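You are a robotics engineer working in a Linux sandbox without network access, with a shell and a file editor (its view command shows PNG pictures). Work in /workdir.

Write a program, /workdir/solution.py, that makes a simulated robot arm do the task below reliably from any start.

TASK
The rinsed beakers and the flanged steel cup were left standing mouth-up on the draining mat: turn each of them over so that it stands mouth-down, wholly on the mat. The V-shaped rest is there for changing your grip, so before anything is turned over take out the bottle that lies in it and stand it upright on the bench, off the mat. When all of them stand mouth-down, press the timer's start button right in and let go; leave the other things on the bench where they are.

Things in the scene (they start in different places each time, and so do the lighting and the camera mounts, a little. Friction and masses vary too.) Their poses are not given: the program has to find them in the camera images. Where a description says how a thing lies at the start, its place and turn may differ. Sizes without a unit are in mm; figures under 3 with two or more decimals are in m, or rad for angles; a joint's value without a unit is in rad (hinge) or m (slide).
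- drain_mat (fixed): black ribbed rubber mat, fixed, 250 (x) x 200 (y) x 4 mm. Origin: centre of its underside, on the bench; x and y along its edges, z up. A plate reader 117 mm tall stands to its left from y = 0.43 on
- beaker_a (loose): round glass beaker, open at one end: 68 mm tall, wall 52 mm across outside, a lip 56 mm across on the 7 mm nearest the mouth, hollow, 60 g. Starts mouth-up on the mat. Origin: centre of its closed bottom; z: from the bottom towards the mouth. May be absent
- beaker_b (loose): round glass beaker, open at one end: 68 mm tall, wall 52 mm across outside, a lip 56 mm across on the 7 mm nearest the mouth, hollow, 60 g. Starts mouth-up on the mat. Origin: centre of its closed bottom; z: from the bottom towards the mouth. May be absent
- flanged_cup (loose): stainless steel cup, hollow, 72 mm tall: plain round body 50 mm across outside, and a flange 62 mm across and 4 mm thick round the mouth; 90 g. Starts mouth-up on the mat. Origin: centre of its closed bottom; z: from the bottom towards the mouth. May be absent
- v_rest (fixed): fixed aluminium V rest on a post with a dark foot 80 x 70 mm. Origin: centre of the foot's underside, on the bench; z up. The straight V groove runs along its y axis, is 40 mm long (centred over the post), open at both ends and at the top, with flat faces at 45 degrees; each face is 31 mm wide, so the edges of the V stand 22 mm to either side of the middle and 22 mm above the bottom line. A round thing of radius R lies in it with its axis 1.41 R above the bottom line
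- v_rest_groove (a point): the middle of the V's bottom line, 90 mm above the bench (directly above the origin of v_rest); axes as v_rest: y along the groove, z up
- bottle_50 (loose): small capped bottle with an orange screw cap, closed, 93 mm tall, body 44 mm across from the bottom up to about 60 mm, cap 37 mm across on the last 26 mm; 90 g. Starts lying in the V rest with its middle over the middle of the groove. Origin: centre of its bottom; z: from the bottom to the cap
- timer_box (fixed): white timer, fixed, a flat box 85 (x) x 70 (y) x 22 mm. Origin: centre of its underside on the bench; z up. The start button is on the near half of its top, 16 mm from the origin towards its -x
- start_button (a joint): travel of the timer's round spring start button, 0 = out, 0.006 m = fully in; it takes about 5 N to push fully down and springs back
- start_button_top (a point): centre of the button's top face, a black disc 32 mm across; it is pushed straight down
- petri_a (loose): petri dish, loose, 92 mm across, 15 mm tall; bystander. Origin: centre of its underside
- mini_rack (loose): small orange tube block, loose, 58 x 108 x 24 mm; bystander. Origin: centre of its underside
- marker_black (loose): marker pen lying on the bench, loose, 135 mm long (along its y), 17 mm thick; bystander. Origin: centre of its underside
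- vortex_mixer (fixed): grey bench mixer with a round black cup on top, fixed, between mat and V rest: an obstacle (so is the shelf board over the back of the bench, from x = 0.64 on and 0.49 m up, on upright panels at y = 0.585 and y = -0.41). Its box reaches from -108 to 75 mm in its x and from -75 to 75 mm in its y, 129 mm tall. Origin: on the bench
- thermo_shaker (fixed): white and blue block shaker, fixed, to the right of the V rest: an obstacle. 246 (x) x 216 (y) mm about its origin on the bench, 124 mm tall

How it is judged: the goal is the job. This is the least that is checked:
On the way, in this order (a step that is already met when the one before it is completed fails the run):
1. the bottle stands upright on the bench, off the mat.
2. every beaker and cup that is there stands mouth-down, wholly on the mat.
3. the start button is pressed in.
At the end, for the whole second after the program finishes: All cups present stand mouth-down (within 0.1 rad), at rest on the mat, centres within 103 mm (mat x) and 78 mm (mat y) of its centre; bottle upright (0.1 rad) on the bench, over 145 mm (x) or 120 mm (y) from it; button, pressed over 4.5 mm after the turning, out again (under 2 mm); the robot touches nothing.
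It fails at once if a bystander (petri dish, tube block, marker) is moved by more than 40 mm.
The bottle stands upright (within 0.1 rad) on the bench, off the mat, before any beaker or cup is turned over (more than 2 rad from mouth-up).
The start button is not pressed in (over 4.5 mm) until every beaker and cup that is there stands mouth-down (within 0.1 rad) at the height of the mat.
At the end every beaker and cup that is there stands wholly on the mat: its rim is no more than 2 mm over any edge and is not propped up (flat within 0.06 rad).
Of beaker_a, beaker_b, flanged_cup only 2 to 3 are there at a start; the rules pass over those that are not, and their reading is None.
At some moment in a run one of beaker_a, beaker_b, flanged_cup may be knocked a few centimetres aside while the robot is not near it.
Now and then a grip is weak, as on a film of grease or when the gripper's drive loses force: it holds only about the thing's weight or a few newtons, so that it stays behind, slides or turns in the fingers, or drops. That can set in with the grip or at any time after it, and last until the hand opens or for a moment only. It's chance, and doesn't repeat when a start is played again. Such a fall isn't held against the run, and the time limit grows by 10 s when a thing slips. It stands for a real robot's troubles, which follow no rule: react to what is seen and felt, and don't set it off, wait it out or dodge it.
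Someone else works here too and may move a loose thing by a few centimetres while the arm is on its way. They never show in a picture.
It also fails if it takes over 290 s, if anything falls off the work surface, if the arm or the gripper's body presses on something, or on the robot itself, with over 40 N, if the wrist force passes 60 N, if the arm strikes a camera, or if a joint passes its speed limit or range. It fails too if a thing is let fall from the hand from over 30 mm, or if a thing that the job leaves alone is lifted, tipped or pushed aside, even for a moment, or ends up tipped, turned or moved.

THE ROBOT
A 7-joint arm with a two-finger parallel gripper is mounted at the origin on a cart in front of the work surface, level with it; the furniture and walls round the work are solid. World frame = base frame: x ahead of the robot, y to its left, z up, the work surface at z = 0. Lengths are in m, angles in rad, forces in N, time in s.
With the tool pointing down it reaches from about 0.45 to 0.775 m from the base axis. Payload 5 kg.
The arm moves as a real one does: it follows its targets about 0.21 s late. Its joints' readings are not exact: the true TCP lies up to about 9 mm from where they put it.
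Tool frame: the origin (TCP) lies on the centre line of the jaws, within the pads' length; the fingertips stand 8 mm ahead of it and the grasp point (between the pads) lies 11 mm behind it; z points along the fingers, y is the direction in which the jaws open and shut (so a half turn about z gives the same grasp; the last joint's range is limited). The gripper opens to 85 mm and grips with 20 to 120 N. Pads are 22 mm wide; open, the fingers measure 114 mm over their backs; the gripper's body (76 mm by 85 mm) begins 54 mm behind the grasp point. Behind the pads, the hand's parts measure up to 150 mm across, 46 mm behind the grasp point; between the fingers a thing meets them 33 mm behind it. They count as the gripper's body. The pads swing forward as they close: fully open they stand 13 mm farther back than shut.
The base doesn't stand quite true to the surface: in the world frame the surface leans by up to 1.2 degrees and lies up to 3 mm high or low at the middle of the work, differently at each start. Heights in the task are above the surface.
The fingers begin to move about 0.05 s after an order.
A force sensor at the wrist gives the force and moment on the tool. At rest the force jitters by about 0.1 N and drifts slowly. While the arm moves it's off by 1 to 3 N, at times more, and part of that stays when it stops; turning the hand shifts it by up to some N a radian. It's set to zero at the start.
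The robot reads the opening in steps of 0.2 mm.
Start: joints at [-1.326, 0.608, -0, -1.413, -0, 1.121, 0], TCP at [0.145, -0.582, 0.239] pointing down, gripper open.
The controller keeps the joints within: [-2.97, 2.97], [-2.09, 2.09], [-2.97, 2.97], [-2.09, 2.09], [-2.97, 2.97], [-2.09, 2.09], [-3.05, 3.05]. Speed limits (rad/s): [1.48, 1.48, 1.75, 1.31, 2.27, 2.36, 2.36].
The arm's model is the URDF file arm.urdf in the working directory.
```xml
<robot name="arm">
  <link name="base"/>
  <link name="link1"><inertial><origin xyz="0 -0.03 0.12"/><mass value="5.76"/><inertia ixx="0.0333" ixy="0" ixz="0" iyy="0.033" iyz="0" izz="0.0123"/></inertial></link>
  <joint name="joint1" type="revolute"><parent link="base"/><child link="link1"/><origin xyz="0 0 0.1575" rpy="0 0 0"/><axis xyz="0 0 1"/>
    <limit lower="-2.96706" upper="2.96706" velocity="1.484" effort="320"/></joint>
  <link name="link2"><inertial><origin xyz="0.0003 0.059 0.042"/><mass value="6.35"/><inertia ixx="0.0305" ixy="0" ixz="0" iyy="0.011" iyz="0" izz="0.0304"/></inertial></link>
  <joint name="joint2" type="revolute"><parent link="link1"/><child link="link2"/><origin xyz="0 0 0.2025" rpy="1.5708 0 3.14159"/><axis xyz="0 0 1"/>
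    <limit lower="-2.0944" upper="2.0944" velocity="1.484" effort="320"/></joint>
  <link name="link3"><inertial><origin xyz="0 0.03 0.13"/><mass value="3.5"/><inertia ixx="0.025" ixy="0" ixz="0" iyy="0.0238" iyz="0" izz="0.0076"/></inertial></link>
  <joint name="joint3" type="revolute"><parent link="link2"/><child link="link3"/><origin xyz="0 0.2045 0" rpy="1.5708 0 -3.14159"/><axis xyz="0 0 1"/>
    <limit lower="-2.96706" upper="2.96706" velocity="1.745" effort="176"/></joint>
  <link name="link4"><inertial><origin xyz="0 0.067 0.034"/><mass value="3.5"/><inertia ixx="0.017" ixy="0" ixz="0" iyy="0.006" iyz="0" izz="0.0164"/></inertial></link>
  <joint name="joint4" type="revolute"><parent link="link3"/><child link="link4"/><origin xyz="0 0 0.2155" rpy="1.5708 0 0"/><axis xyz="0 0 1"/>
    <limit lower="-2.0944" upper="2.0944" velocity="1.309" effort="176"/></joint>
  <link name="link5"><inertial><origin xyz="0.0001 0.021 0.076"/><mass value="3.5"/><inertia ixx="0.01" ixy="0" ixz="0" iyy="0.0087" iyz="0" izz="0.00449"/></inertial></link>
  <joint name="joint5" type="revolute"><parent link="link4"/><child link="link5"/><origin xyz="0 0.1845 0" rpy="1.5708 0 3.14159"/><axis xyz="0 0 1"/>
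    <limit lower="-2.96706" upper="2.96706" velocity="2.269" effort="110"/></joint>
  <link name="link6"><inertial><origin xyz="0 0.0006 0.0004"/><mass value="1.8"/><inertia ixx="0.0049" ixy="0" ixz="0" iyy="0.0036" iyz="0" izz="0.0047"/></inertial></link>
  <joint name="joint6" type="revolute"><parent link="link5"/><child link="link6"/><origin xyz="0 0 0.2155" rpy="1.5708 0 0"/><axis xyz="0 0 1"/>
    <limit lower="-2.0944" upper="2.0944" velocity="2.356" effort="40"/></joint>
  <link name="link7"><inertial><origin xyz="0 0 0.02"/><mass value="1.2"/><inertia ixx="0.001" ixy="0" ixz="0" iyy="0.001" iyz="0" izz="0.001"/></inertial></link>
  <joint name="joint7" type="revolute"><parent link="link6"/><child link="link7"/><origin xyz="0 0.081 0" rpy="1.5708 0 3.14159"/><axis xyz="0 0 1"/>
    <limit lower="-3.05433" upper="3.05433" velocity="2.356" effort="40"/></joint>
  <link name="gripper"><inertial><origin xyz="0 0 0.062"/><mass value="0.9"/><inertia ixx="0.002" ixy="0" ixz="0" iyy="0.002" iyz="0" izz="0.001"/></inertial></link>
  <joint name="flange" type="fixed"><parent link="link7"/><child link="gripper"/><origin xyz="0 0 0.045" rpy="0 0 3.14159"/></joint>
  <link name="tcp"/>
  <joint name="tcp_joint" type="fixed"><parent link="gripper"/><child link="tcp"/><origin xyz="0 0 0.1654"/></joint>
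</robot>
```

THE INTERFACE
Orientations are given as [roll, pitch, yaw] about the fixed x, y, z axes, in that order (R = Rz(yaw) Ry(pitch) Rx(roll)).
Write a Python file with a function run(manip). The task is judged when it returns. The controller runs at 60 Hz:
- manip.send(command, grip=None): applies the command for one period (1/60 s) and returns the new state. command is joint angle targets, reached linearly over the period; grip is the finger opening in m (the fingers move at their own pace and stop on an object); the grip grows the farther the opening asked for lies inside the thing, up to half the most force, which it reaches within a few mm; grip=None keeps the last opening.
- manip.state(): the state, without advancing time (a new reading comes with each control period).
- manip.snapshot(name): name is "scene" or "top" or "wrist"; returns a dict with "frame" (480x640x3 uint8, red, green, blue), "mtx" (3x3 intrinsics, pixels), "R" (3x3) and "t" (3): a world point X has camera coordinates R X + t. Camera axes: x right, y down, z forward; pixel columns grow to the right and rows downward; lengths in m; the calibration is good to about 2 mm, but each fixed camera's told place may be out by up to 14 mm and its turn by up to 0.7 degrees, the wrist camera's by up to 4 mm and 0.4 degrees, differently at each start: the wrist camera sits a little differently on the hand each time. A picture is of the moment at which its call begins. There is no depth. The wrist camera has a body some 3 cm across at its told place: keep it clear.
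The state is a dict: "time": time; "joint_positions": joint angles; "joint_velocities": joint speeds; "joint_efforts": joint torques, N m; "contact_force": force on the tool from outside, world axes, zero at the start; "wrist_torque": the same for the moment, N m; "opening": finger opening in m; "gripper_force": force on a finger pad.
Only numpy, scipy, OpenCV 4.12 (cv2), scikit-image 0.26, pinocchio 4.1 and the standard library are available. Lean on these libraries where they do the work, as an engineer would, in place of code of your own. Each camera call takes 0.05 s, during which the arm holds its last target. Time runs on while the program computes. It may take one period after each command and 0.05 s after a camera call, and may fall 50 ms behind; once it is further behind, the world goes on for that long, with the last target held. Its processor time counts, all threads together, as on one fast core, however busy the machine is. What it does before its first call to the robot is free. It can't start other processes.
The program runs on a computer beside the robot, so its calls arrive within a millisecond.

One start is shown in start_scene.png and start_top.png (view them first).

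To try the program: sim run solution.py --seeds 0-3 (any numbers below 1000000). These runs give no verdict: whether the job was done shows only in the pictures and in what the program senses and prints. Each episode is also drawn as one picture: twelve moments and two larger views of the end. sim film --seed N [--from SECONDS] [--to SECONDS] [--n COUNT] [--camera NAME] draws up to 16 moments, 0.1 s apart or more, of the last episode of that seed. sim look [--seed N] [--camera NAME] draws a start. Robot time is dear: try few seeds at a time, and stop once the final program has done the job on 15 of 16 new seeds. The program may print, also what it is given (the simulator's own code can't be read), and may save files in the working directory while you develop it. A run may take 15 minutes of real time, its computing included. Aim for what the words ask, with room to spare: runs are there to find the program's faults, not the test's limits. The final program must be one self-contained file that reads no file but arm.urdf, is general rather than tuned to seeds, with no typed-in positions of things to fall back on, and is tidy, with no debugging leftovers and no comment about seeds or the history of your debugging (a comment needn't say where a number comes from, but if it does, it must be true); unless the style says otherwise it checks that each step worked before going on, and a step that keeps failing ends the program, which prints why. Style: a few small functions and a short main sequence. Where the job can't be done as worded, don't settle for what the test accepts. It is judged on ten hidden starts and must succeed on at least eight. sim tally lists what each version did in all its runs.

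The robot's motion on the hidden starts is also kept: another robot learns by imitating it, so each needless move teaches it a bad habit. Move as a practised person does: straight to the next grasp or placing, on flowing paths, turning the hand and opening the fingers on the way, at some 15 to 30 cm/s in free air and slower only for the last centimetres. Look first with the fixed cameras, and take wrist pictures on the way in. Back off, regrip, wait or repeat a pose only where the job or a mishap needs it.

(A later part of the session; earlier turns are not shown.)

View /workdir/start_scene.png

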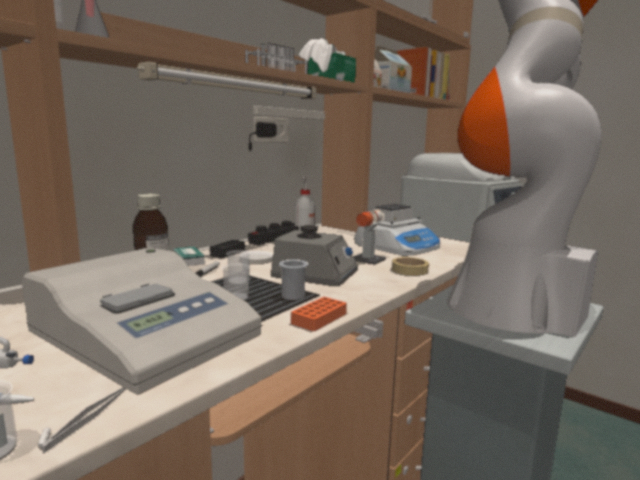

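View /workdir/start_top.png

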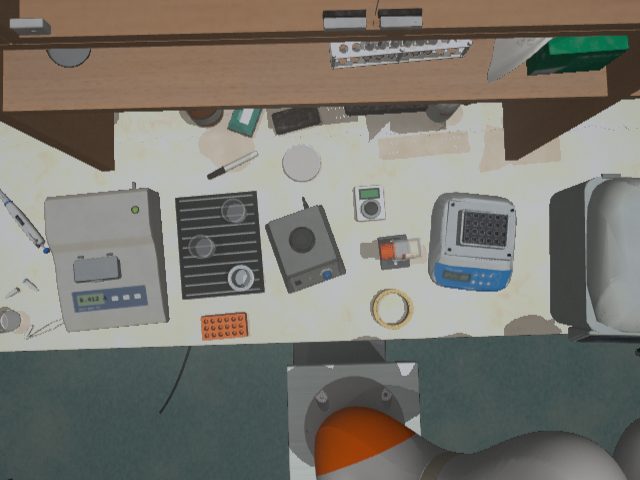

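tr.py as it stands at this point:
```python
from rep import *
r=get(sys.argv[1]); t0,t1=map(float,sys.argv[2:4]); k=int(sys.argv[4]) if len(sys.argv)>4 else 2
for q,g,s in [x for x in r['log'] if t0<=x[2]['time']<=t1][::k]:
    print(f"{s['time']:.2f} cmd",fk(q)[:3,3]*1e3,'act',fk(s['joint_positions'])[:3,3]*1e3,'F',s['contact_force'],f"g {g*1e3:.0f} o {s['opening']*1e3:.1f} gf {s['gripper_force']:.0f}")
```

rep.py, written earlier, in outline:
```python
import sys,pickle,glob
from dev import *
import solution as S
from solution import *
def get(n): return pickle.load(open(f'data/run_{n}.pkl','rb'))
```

```bash
cd /workdir; python tr.py 5132 59.3 60 3; python rep.py 5132 57 62 >/dev/null; cp o.png o2.png;python - <<'E'
from rep import *
r=get('5132'); a=cv2.imread('o2.png'); b=np.hstack([x[2]['frame'][:,:,::-1] for x in r['shots'][-3:]]); cv2.imwrite('o3.png',np.vstack([a,b]))
print(fk(r['log'][-1][0])*10)
E
python rep.py 8963 | sed 's/np.float64//g'
```

View /workdir/o3.png

View /workdir/o.png

View /workdir/o2.png

```text
59.31 cmd [565.9 -18.3 135.1] act [558.7   5.7 153.7] F [ 1.7 -1.  -0.4] g 0 o 48.6 gf 62
59.36 cmd [566.3 -18.2 131.3] act [560.8  -1.7 149.6] F [ 1.6 -0.5 -0.8] g 0 o 48.6 gf 62
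59.51 cmd [566.8 -17.6 127.8] act [564.6 -13.6 137.7] F [ 2.3  0.  -1.5] g 0 o 48.6 gf 62
59.56 cmd [567.5 -16.9 123.1] act [565.2 -15.2 135.2] F [ 2.9 -0.1 -1. ] g 0 o 48.6 gf 62
59.61 cmd [568.3 -16.  116.9] act [565.8 -16.1 132.7] F [ 2.9 -0.1  0.6] g 0 o 48.6 gf 62
59.66 cmd [569.1 -15.1 110. ] act [566.4 -16.4 129.5] F [3.1 0.9 0.4] g 0 o 48.6 gf 62
59.71 cmd [569.9 -14.1 103.2] act [567.1 -16.4 125.5] F [2.8 0.7 0.4] g 0 o 48.6 gf 62
59.76 cmd [570.7 -13.3  96.3] act [567.8 -16.  120.6] F [2.7 0.3 0. ] g 0 o 48.6 gf 62
59.81 cmd [571.4 -12.4  89.4] act [568.6 -15.5 115.1] F [ 2.7  0.4 -0.5] g 0 o 48.6 gf 62
59.86 cmd [572.2 -11.6  82.5] act [569.4 -14.8 109.1] F [ 2.4 -0.  -0.1] g 0 o 48.6 gf 62
59.91 cmd [572.8 -10.8  75.9] act [570.1 -14.  102.8] F [ 2.6 -1.3  1.7] g 0 o 48.6 gf 62
[[ 6.2  7.7  1.3  5.7]
 [ 7.6 -6.3  1.5 -0.1]
 [ 2.   0.  -9.8  1. ]
 [ 0.   0.   0.  10. ]]
  3.27    #2 wrist V rest 0.63 d [ 3.   3.9 -0.5] rot [ 0.  -0.  -0.1] at [440.6 -56.1  -0.5]
  3.27    #2 wrist bottle 0.74 d [-1.5  2.6  2. ] rot [ 0.  0. -0.] at [439.1 -53.5 122.6]
  4.59 pick out 
  7.26 check_grip out False
  7.26    #3 wrist bottle 0.57 d [ 4.1 -2.8 -2.7] rot [-3.5 -3.5  0.2] at [ 620.6 -126.5  117.7]
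  7.76 check_grip out True
  7.76    #4 wrist bottle 0.54 d [-0.5 -0.1  1.1] rot [-0.1 -0.1 -0. ] at [ 627.3 -133.5  115.1]
  9.39 press_down out True
  9.69 put_down out 
  9.69    #5 wrist bottle 0.64 d [-4.6  6.5  3.3] rot [0. 0. 0.] at [ 658.4 -159.6   52.6]
 12.11    #7 top steel cup 0.50 d [ 43.8 -26.8   0. ] rot [0. 0. 0.] at [405.4 226.6  39.5]
 12.11    #7 top beaker 0.56 d [-2.4  1.7  0. ] rot [0. 0. 0.] at [445.6 349.9  39.5]
 12.11    #7 top beaker 0.61 d [0.  0.2 0. ] rot [0. 0. 0.] at [534.8 249.5  39.5]
 12.11    #6 wrist beaker 0.67 d [1.8 6.4 2.3] rot [0. 0. 0.] at [536.6 255.9  41.8]
 12.11    #6 wrist steel cup 0.46 d [ 2.3  8.5 -4.3] rot [0. 0. 0.] at [537.1 258.   35.2]
 13.52 pick out 
 16.13 check_grip out True
 16.13    #8 wrist beaker 0.57 d [ 0.1 -0.4  0.1] rot [ 1.  0. -0.] at [440.2 -86.2 217.8]
 16.13    #8 wrist V rest 0.27 d [ 0.1 11.8  5.3] rot [ 0.  -0.  -1.4] at [440.7 -44.3   4.8]
 17.53 press_down out True
 17.83 put_down out 
 17.83    #9 wrist beaker 0.59 d [-3.8 -0.4 -4.5] rot [ 0. -0.  0.] at [436.7 -56.5 124.3]
 17.83    #10 top steel cup 0.69 d [-1.1 -0.   0. ] rot [0. 0. 0.] at [362.3 259.9  41.8]
 17.83    #10 top beaker 0.64 d [ 2.3 -1.9  0. ] rot [0. 0. 0.] at [449.8 354.4  41.8]
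 19.67    #11 wrist V rest 0.66 d [-0.4  0.3 -0.6] rot [ 0.  -0.  -0.2] at [440.1 -55.8  -1.1]
 19.67    #11 wrist beaker 0.57 d [-2.4  0.3 -1.7] rot [ 0. -0.  0.] at [437.7 -55.5 125.4]
 20.98 pick out 
 23.48 check_grip out True
 23.48    #12 wrist beaker 0.62 d [0.6 0.6 2.2] rot [ 0.4  0.1 -0. ] at [516.3 302.  127.9]
 24.92 press_down out True
 25.22 put_down out 
 25.22    #13 wrist beaker 0.54 d [ 1.1 -1.  -1.9] rot [0. 0. 0.] at [533.4 262.5  38.5]
 26.75    #15 top steel cup 0.70 d [1.1 0.  0. ] rot [0. 0. 0.] at [363.4 259.9  41.8]
 26.75    #15 top beaker 0.64 d [0.1 0.3 0. ] rot [0. 0. 0.] at [449.9 354.7  41.8]
 26.75    #15 top beaker 0.56 d [-1.7  2.6  0. ] rot [0. 0. 0.] at [531.6 265.1  38.5]
 26.75    #14 wrist beaker 0.54 d [-0.8  4.  -5.5] rot [0. 0. 0.] at [362.6 263.8  36.3]
 26.75    #14 wrist steel cup 0.68 d [-1.1  1.7 -3.4] rot [0. 0. 0.] at [362.3 261.6  38.4]
 28.17 pick out 
 30.68 check_grip out True
 30.68    #16 wrist steel cup 0.42 d [-0.  -0.3 -0.3] rot [-0.8 -0.   0. ] at [435.4 -77.  216.6]
 30.68    #16 wrist steel cup 0.42 d [-0.  -0.2 -0.3] rot [-0.8 -0.   0. ] at [435.4 -76.9 216.6]
 30.68    #16 wrist V rest 0.47 d [ 1.1  6.5 -8.6] rot [ 0.  -0.  -0.1] at [441.2 -49.3  -9.7]
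 31.69 press_down out True
 31.96 put_down MISHAP the steel cup is not where it should be
 31.96    #17 wrist steel cup 0.40 d [-3.7 -0.7 -3.3] rot [ 0. -0.  0.] at [437.6 -52.7 132.8]
 35.09 search MISHAP the place is out of reach
 35.09    #18 top beaker 0.64 d [-0.1  0.   0. ] rot [0. 0. 0.] at [448.7 356.4  38.4]
 35.09    #18 top beaker 0.58 d [-0.4 -0.1  0. ] rot [0. 0. 0.] at [530.1 266.7  35.1]
 35.09    #19 top steel cup 0.72 d [5.5 2.  0. ] rot [0.  0.  0.8] at [446.7 -47.3 123.4]
 35.09    #19 top steel cup 0.72 d [-11.6   9.7   0. ] rot [ 0.  -0.  -0.6] at [435.1 -44.   30.9]
 35.09    #19 top steel cup 0.59 d [  8.6 -18.4   0. ] rot [ 0.  -0.  -5.8] at [371.5 247.4  30.9]
 36.43 search MISHAP the place is out of reach
 36.43    #20 top beaker 0.64 d [ 0.1 -0.3  0. ] rot [0. 0. 0.] at [448.7 356.1  38.4]
 36.43    #20 top beaker 0.56 d [-0.1 -0.1  0. ] rot [0. 0. 0.] at [530.  266.6  35.1]
 36.43    #21 top steel cup 0.74 d [-6.   2.5  0. ] rot [ 0.  -0.  -1.2] at [435.3 -49.4  30.9]
 36.43    #21 top steel cup 0.74 d [ -9.1 -22.6   0. ] rot [ 0.  -0.  -1.1] at [435.3 -49.4  30.9]
 36.43    #21 top steel cup 0.60 d [ 6.7 -9.6  0. ] rot [ 0.  -0.  -0.8] at [369.5 256.1  30.9]
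 37.74 search MISHAP the place is out of reach
 37.74    #22 top beaker 0.64 d [0.2 0.3 0. ] rot [0. 0. 0.] at [448.9 356.4  38.4]
 37.74    #22 top beaker 0.58 d [-0.2 -0.   0. ] rot [0. 0. 0.] at [529.9 266.6  35.1]
 37.74    #23 top steel cup 0.74 d [-6.   2.5  0. ] rot [ 0.  -0.  -1.2] at [435.3 -49.4  30.9]
 37.74    #23 top steel cup 0.74 d [ -9.1 -22.5   0. ] rot [ 0.  -0.  -1.2] at [435.3 -49.4  30.9]
 37.74    #23 top steel cup 0.61 d [  7.  -17.6   0. ] rot [ 0.  -0.  -0.9] at [370.  248.2  30.9]
 39.02 search MISHAP the place is out of reach
 39.02    #24 top beaker 0.64 d [0. 0. 0.] rot [0. 0. 0.] at [448.9 356.4  38.4]
 39.02    #24 top beaker 0.58 d [-0. -0.  0.] rot [0. 0. 0.] at [529.9 266.6  35.1]
 39.02    #25 top steel cup 0.74 d [-6.   2.5  0. ] rot [ 0.  -0.  -1.2] at [435.3 -49.4  30.9]
 39.02    #25 top steel cup 0.74 d [ -9.1 -22.6   0. ] rot [ 0.  -0.  -1.2] at [435.3 -49.4  30.9]
 39.02    #25 top steel cup 0.61 d [  7.1 -17.3   0. ] rot [ 0.  -0.  -0.8] at [370.  248.3  30.9]
peaks [((9.43), [-4.0, 2.0, 17.0]), ((13.48), [-4.0, 7.0, 28.0]), ((17.58), [-6.0, -5.0, 19.0]), ((20.95), [8.0, 13.0, 23.0]), ((24.97), [-4.0, 1.0, 19.0]), ((28.13), [-16.0, 10.0, 25.0]), ((31.74), [-14.0, -27.0, 67.0])]
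```

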